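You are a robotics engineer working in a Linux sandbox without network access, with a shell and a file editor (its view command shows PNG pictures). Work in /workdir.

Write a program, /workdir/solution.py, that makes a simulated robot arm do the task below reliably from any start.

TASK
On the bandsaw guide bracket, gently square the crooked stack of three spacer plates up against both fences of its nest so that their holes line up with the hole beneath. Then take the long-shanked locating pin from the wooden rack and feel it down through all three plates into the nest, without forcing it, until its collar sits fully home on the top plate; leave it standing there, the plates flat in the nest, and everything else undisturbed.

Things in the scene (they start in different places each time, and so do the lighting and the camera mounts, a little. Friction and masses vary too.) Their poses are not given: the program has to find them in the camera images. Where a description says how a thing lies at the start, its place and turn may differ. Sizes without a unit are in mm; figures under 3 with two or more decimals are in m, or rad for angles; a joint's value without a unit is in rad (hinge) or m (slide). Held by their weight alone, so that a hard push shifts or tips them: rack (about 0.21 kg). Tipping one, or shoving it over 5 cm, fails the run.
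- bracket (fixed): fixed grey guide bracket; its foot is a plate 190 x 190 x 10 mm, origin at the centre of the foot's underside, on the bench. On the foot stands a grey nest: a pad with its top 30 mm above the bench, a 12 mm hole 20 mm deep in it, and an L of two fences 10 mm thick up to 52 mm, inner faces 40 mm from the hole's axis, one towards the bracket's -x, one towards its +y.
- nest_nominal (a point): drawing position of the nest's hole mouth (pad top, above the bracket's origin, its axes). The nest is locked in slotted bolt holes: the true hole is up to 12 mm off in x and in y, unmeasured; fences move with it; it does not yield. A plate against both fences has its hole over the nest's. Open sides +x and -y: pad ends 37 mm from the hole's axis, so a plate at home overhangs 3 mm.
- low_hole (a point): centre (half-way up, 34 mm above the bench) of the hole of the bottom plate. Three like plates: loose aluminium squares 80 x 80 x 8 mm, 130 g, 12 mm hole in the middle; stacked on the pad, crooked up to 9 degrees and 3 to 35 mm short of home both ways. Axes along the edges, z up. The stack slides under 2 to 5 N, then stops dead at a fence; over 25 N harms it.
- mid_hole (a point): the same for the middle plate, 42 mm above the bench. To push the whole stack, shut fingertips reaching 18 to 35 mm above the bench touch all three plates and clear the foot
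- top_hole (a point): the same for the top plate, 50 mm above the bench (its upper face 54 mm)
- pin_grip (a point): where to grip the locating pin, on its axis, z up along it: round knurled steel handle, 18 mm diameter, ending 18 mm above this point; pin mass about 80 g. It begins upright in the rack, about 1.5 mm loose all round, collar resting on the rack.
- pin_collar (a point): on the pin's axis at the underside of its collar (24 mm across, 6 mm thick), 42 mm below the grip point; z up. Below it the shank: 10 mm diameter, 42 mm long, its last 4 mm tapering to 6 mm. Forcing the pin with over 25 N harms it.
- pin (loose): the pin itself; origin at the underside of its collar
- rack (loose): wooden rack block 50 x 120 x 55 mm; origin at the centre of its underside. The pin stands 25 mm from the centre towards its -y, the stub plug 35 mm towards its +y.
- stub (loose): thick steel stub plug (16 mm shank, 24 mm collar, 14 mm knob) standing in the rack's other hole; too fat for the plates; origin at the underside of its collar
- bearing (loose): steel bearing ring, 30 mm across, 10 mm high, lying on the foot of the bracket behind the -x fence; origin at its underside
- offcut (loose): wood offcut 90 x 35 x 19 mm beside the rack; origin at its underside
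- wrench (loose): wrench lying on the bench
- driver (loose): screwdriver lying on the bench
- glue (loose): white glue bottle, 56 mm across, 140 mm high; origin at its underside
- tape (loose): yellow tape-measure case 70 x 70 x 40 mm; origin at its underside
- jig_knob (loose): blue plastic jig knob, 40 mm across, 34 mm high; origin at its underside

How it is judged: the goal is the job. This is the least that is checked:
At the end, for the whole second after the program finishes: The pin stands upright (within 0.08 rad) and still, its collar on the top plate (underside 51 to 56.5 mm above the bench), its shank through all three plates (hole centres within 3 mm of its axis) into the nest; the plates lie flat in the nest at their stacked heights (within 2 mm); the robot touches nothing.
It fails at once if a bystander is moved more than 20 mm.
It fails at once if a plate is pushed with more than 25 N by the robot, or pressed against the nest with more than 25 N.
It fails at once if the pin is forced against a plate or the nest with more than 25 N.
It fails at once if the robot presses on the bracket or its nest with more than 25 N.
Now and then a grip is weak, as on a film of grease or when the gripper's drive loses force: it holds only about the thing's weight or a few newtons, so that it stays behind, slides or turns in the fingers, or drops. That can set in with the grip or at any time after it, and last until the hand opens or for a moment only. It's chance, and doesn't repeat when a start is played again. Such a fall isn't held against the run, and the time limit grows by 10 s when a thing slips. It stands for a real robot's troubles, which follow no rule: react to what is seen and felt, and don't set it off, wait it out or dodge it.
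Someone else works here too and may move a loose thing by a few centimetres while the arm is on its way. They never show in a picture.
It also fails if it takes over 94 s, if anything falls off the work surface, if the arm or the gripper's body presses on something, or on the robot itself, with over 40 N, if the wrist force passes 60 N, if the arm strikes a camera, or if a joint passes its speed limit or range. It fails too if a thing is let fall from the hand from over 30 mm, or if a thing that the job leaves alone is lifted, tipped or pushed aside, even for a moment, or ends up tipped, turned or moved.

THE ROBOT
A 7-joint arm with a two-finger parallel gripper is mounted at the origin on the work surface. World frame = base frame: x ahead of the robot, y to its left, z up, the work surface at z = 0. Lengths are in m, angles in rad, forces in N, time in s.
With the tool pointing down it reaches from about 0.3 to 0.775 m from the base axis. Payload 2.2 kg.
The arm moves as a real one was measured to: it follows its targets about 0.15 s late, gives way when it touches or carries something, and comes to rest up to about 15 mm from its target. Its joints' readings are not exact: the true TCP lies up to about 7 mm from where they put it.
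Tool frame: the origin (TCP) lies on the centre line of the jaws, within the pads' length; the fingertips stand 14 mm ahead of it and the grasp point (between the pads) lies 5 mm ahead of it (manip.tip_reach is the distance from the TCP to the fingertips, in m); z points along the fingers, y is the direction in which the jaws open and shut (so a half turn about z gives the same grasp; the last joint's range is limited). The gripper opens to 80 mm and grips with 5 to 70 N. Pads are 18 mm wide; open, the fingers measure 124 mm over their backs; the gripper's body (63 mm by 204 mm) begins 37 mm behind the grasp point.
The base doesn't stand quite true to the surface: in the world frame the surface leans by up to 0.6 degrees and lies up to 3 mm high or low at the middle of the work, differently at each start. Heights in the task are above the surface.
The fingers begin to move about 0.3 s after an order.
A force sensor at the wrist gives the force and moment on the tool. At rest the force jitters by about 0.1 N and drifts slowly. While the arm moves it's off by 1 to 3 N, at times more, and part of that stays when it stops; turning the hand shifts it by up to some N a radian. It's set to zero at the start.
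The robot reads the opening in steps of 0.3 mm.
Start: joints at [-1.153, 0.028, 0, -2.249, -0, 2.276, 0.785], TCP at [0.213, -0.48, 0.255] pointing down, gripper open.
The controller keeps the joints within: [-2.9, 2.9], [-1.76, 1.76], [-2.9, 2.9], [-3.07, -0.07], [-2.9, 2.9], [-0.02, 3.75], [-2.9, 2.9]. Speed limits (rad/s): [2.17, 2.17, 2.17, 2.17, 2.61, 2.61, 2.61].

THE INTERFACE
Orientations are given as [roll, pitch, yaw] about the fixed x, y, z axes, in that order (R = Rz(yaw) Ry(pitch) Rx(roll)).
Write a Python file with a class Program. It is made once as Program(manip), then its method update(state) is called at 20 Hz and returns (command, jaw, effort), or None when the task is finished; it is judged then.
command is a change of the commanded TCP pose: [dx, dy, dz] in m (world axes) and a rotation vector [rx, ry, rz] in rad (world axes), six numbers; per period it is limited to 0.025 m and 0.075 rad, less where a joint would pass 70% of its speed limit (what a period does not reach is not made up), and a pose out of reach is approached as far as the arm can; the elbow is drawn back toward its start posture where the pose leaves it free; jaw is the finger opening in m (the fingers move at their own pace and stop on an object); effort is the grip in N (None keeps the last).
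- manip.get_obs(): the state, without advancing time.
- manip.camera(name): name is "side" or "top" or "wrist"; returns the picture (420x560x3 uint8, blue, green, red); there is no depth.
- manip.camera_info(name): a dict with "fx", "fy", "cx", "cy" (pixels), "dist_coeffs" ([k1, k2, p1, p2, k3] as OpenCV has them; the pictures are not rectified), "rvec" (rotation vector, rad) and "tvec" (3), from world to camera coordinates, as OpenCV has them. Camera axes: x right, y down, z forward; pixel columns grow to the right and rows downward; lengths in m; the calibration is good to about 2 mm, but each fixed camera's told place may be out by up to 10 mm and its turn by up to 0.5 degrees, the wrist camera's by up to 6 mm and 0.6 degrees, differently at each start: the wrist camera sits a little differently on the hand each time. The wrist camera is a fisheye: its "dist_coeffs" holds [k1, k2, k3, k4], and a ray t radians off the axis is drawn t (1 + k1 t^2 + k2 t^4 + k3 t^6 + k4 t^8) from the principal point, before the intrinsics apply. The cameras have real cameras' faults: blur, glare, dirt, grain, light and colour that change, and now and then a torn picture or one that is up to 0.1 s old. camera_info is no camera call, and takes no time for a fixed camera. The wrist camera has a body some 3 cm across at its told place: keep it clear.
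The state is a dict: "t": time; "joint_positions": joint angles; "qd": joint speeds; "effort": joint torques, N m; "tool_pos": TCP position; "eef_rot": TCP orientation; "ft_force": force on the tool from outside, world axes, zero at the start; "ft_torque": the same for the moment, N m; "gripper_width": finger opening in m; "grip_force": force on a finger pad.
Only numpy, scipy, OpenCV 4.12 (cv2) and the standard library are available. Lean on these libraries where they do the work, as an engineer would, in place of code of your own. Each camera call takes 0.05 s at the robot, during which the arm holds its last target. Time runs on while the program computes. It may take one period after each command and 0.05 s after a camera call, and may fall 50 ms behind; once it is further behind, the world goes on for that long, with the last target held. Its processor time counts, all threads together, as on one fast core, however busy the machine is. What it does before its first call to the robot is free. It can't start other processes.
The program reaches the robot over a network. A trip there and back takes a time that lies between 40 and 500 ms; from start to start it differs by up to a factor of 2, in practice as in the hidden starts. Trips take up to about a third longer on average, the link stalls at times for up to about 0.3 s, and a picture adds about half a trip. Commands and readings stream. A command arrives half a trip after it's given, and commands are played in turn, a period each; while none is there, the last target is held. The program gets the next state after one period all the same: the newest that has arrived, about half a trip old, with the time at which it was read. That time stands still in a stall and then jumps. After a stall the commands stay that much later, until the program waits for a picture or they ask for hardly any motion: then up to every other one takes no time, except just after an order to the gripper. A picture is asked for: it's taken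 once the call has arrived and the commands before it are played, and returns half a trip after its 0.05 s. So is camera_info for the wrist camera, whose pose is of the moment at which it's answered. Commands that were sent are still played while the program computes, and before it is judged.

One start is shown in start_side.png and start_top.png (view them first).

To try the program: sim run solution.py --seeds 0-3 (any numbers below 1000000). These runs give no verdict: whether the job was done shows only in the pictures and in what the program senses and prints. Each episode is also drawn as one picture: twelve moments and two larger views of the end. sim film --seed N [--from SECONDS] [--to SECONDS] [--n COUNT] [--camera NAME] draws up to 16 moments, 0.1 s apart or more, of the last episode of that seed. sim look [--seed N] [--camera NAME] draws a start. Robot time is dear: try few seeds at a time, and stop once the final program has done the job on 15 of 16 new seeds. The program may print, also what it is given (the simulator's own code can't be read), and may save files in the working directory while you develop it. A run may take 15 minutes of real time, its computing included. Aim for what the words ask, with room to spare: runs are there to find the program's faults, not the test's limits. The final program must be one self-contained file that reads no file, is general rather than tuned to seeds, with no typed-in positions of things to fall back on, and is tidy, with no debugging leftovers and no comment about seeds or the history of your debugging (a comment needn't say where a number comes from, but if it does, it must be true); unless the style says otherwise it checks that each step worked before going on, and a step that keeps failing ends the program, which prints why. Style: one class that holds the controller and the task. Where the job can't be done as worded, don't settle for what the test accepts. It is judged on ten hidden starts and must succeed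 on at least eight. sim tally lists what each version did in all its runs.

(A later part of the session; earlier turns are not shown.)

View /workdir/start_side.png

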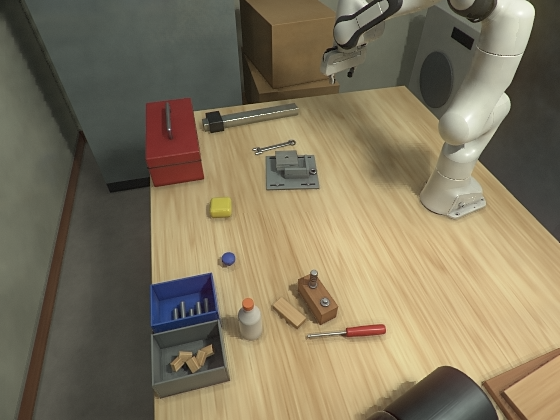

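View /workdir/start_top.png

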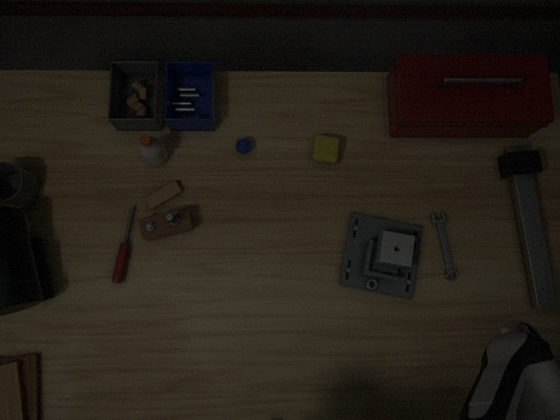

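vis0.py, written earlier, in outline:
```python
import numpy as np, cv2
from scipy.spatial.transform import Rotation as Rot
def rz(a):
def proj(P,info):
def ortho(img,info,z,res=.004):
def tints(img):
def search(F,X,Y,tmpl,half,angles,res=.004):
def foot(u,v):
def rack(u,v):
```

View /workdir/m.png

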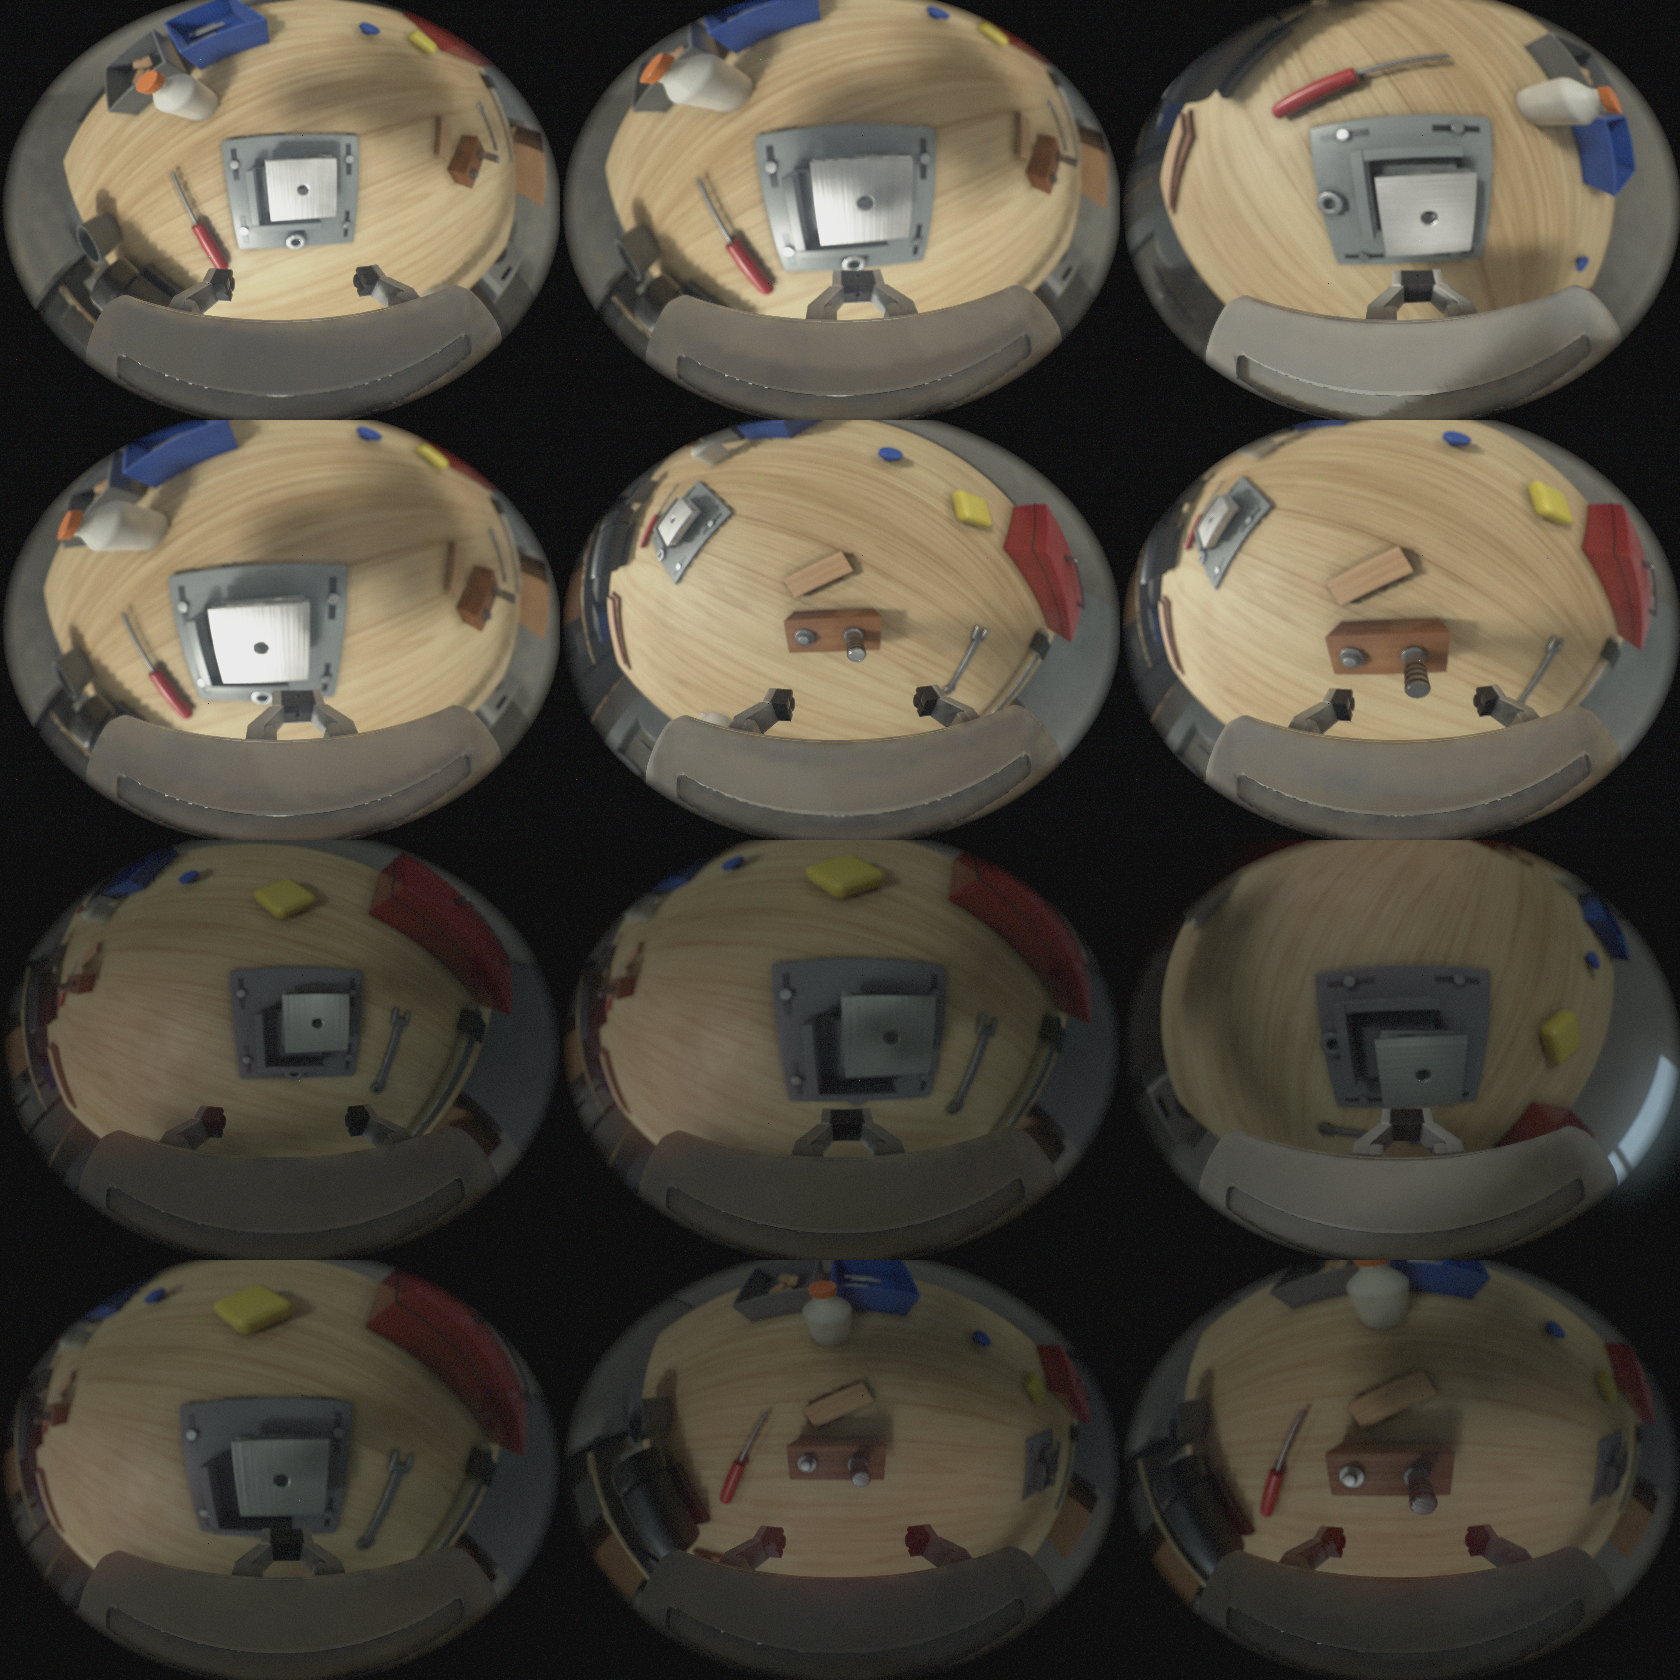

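```bash
cd /workdir; cat > a2.py <<'E'
import pickle,glob,numpy as np,cv2
from vis0 import *
out=[]
for n,f in enumerate(sorted(glob.glob('d/p1*'))):
    log,pics=pickle.load(open(f,'rb'))
    b,r=detect(pics[0][1],pics[0][2])
    for k,z in ((2,.010),(3,.052)):
        _,im,info,_,_=pics[k]; g=np.arange(120,-120,-.4)*1e-3; X,Y=np.meshgrid(g,g,indexing='ij')
        P=np.dstack([X,Y,X*0+z])@rz(b[3]).T+[b[1],b[2],0]
        o=cv2.remap(im,proj(P,info).astype('f4'),None,cv2.INTER_CUBIC); out.append(np.clip(o*(120/np.median(o)),0,255).astype('u1'))
    o=cv2.resize(pics[6][1][170:320,200:350],None,fx=4,fy=4,interpolation=cv2.INTER_CUBIC); out.append(np.clip(o*(120/np.median(o)),0,255).astype('u1'))
cv2.imwrite('m.png',np.vstack([np.hstack(out[k:k+3]) for k in range(0,6,3)]))
E
python3 a2.py
```

View /workdir/m.png

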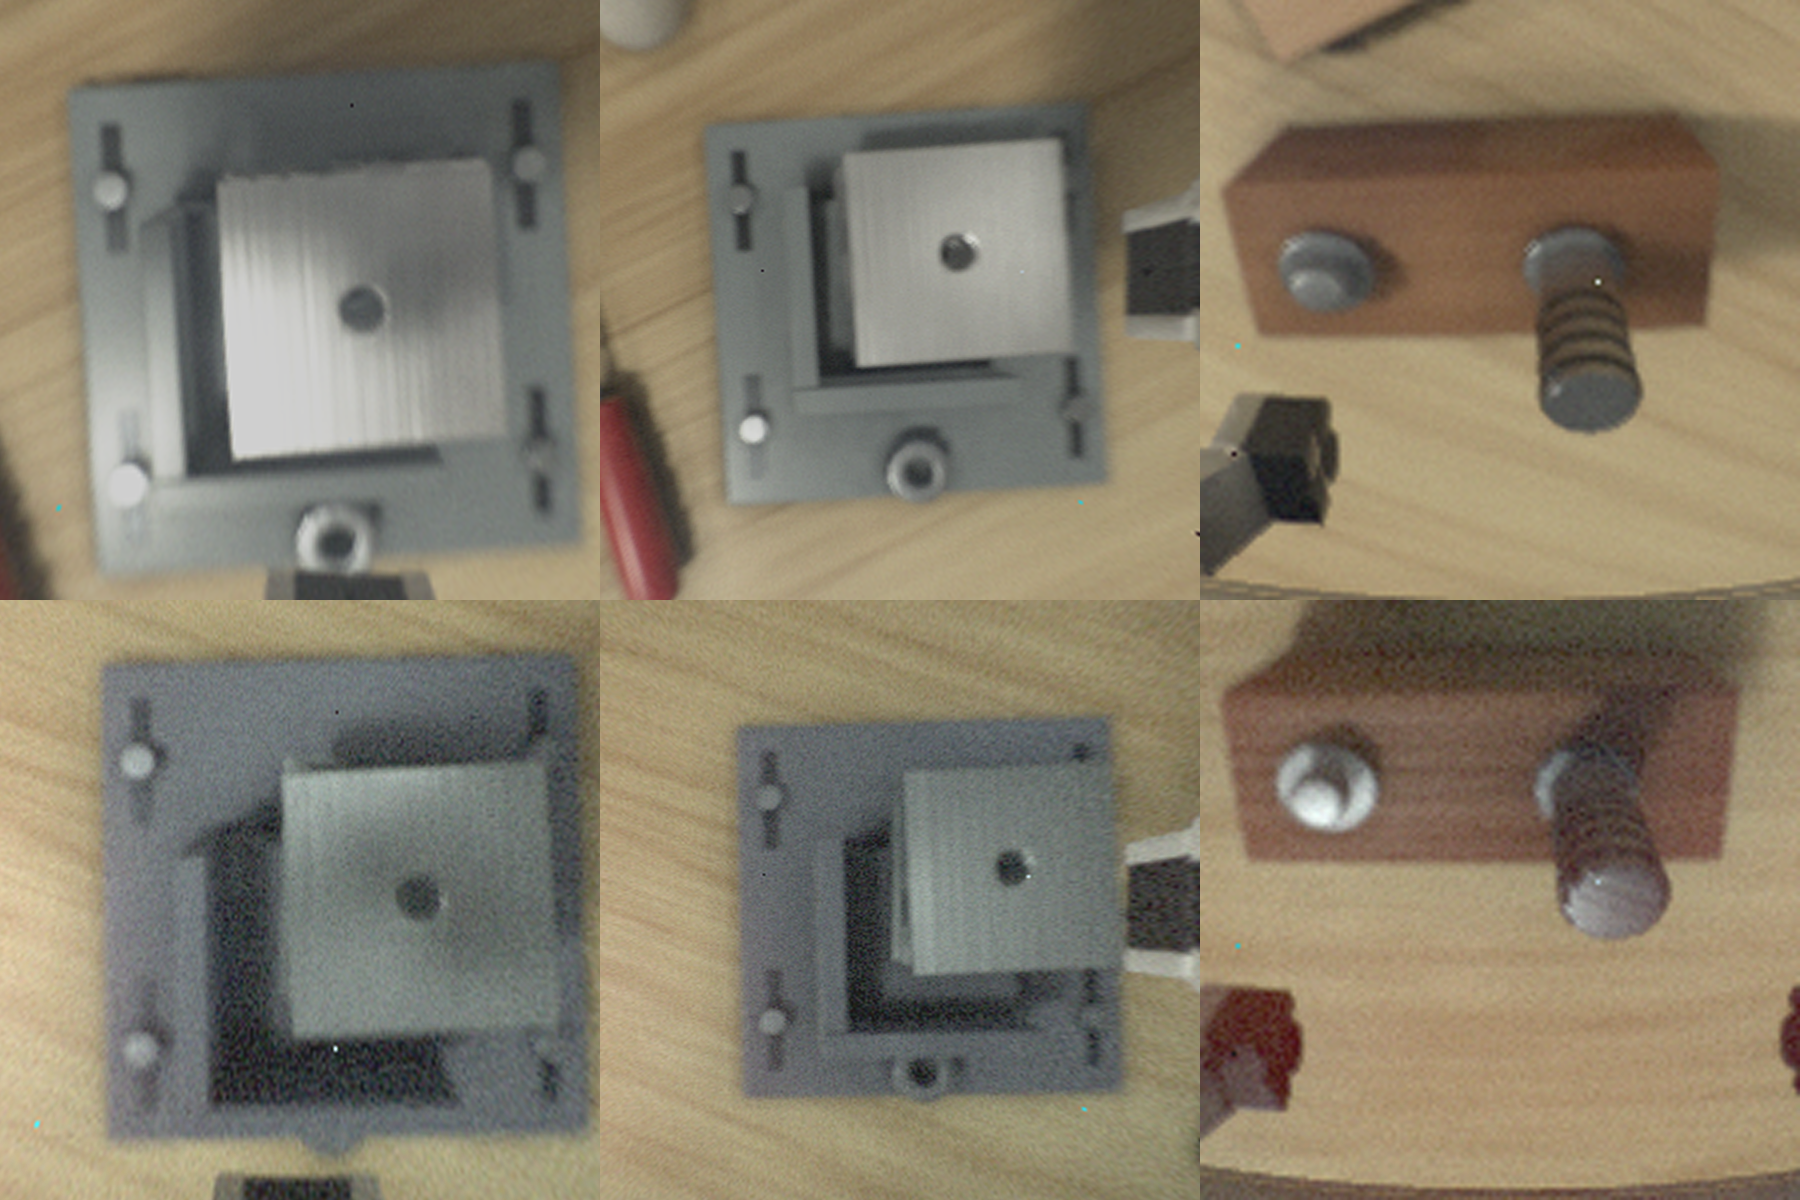

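```bash
cd /workdir; mkdir -p wr; for s in $(seq 0 23); do f=$(sim look --seed $s --camera wrist | awk '{print $2}'); mv $f wr/$(printf %03d $s).png; done; cat > a3.py <<'E'
import pickle,glob,numpy as np,cv2
from vis0 import *
D=pickle.load(open(sorted(glob.glob('d/p0*'))[0],'rb')); info=D['wrist'][1]; o=D['obs']; Rt=Rot.from_euler('xyz',o['eef_rot']).as_matrix()
out=[]
for f in sorted(glob.glob('wr/*'))[:12]:
    im=cv2.imread(f)
    Z,Y=np.meshgrid(np.arange(30,-25,-.16)*1e-3,np.arange(-80,80,.16)*1e-3,indexing='ij')
    P=np.dstack([Z*0+.009,Y,Z])@Rt.T+o['tool_pos']
    w=cv2.remap(im,proj(P,info).astype('f4'),None,cv2.INTER_CUBIC); w=np.clip(w*(140/np.median(w)),0,255).astype('u1')
    for y in (-40,40): cv2.circle(w,(int((y+80)/.16),int((30-13.6)/.16)),3,(0,255,0),-1)
    out.append(w)
cv2.imwrite('m.png',np.vstack([np.hstack(out[k:k+2]) for k in range(0,12,2)]))
E
python3 a3.py
```

View /workdir/m.png

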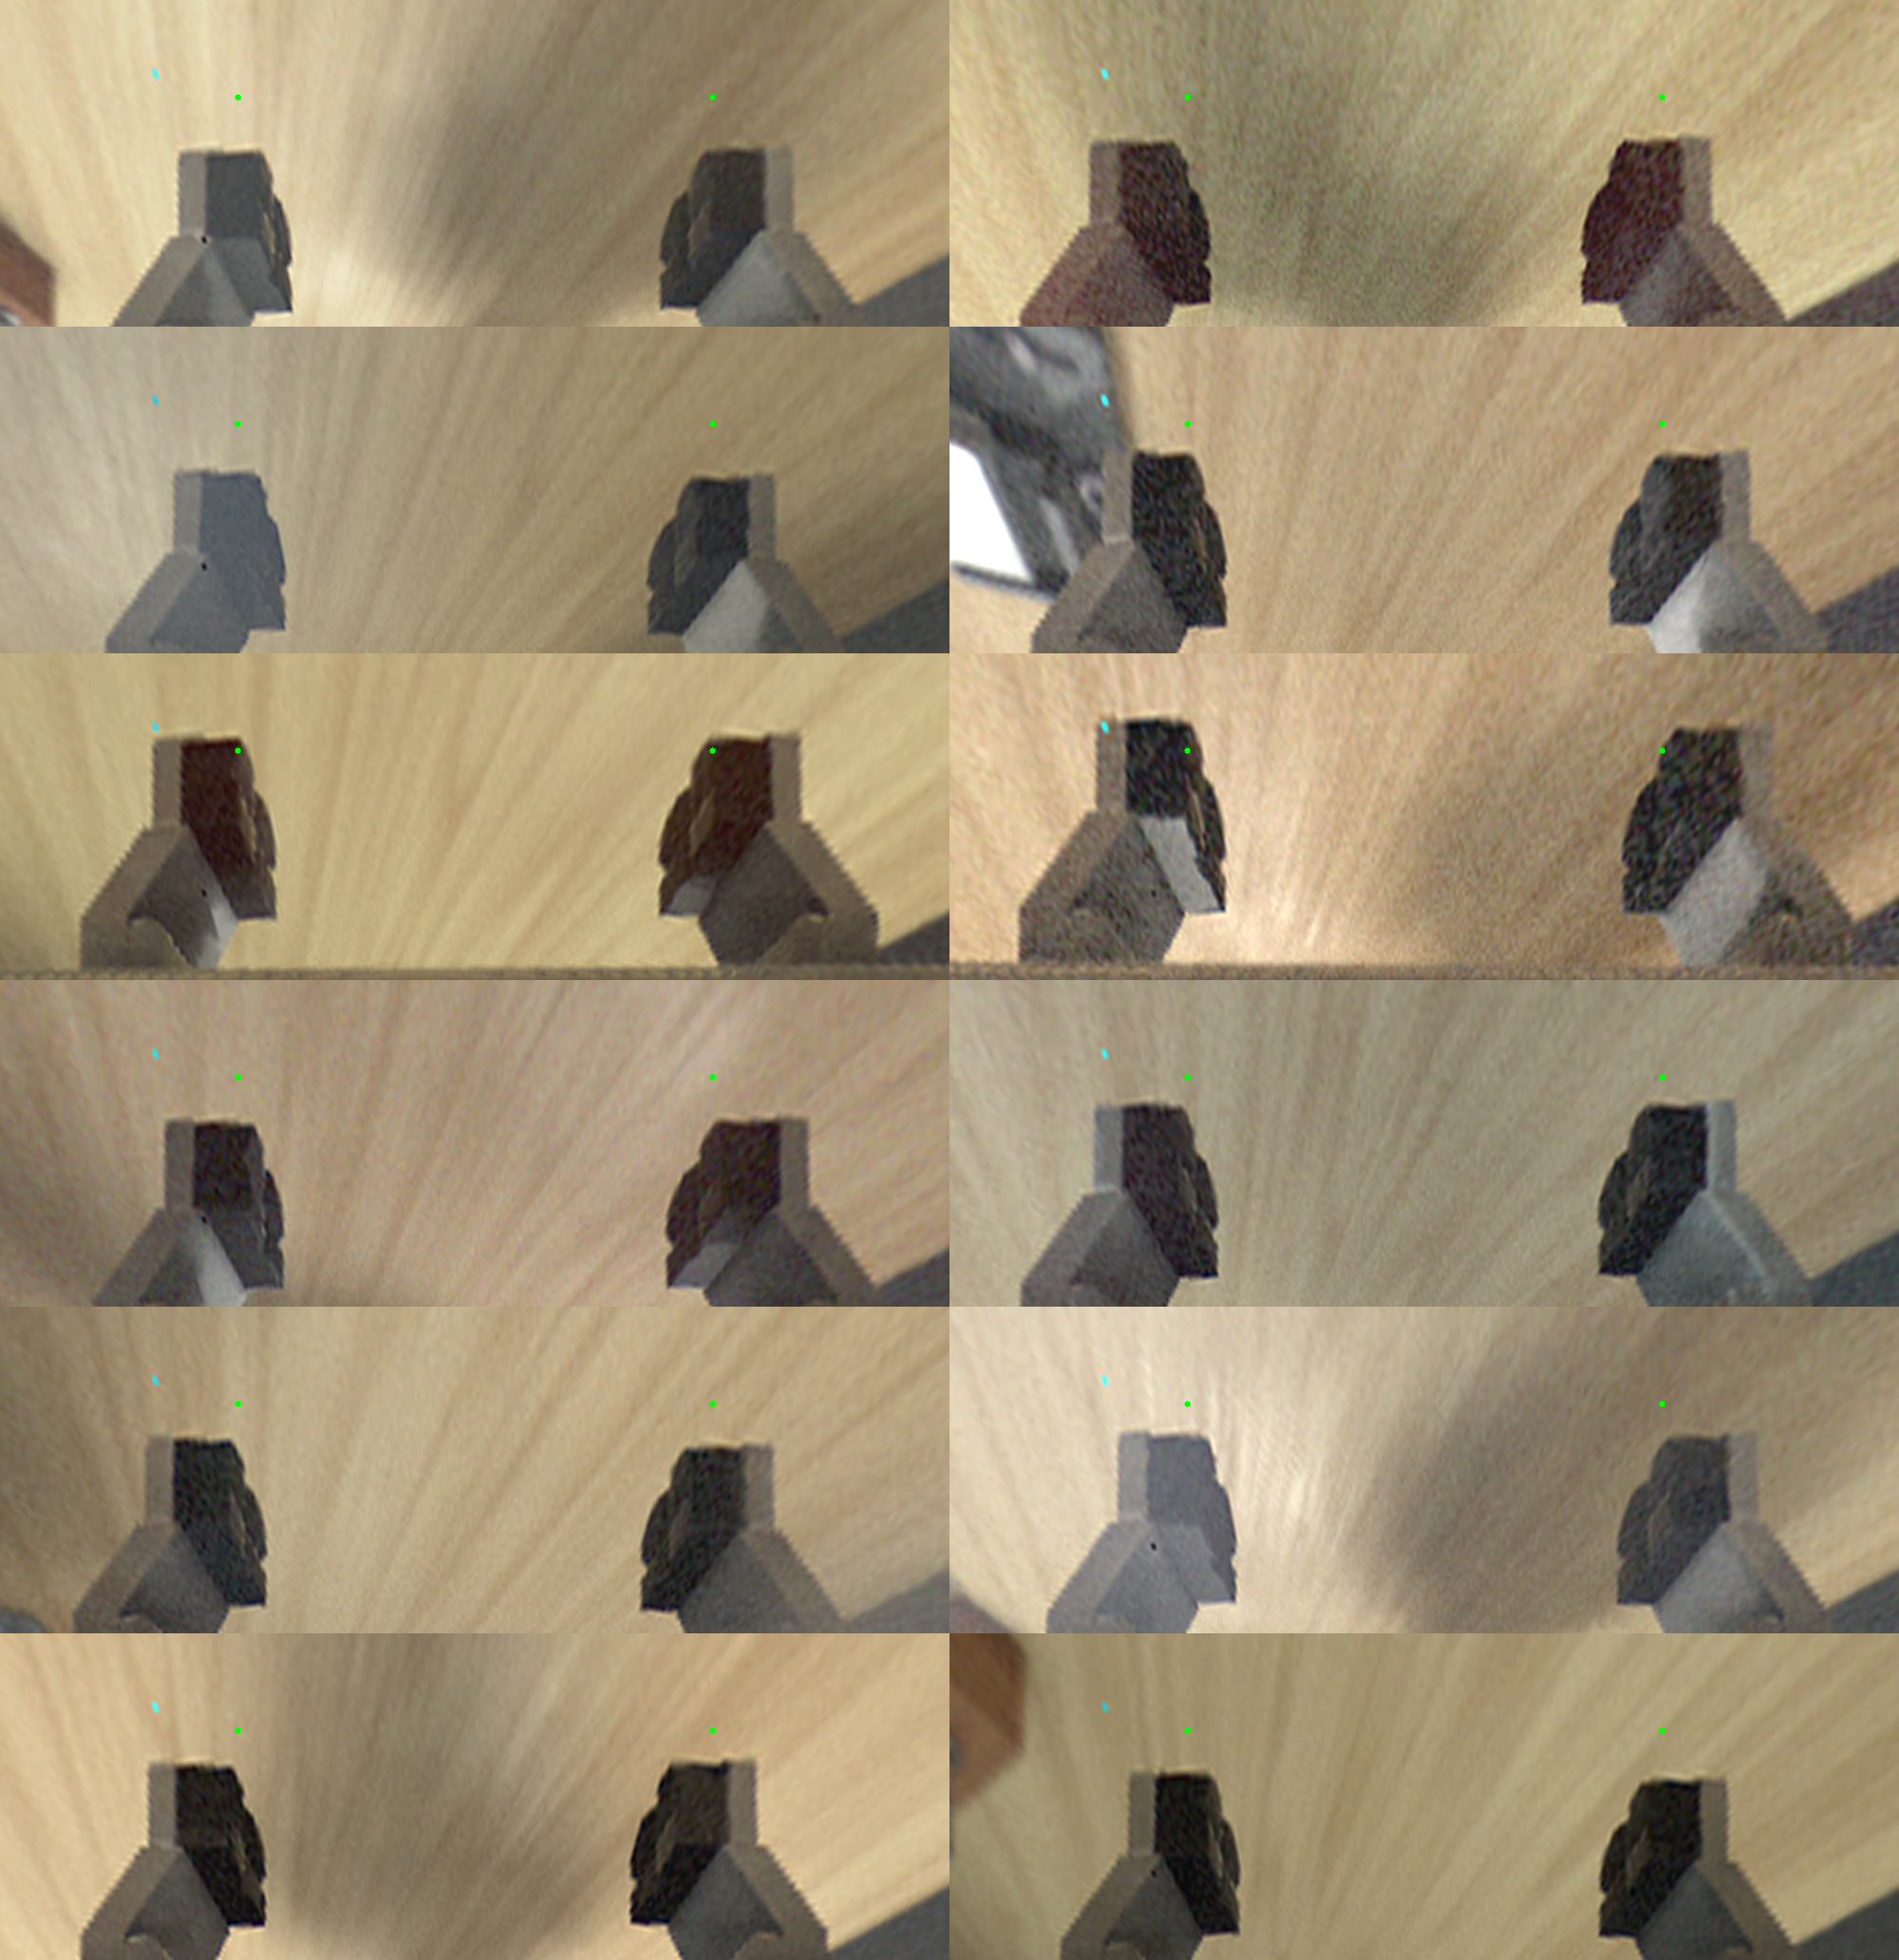

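```bash
cd /workdir; cat > a4.py <<'E'
import pickle,glob,numpy as np,cv2
from vis0 import *
out=[]
for n,f in enumerate(sorted(glob.glob('d/p1*'))):
    log,pics=pickle.load(open(f,'rb'))
    for k in (1,3):
        _,im,info,_,o=pics[k]; Rt=Rot.from_euler('xyz',o['eef_rot']).as_matrix()
        Rc=Rot.from_rotvec(info['rvec']).as_matrix(); print(Rt.T@(-Rc.T@info['tvec']-o['tool_pos']),o['gripper_width'])
        Z,Y=np.meshgrid(np.arange(15,-30,-.1)*1e-3,np.arange(-80,80,.1)*1e-3,indexing='ij')
        P=np.dstack([Z*0+.009,Y,Z])@Rt.T+o['tool_pos']
        w=cv2.remap(im,proj(P,info).astype('f4'),None,cv2.INTER_CUBIC); w=np.clip(w*(140/np.median(w)),0,255).astype('u1')
        w[::50,::3]=(0,255,0); w[::3,::100]=(0,255,0)
        out.append(w)
cv2.imwrite('m.png',np.vstack(out))
E
python3 a4.py
```

View /workdir/m.png

```text
[ 0.07954535 -0.00770975 -0.07834637] 0.079926
[ 0.07954531 -0.00770147 -0.07834629] 0.000346
[ 0.0795431  -0.00770582 -0.07832705] 0.079926
[ 0.07955613 -0.00769432 -0.07834595] 0.000346
```

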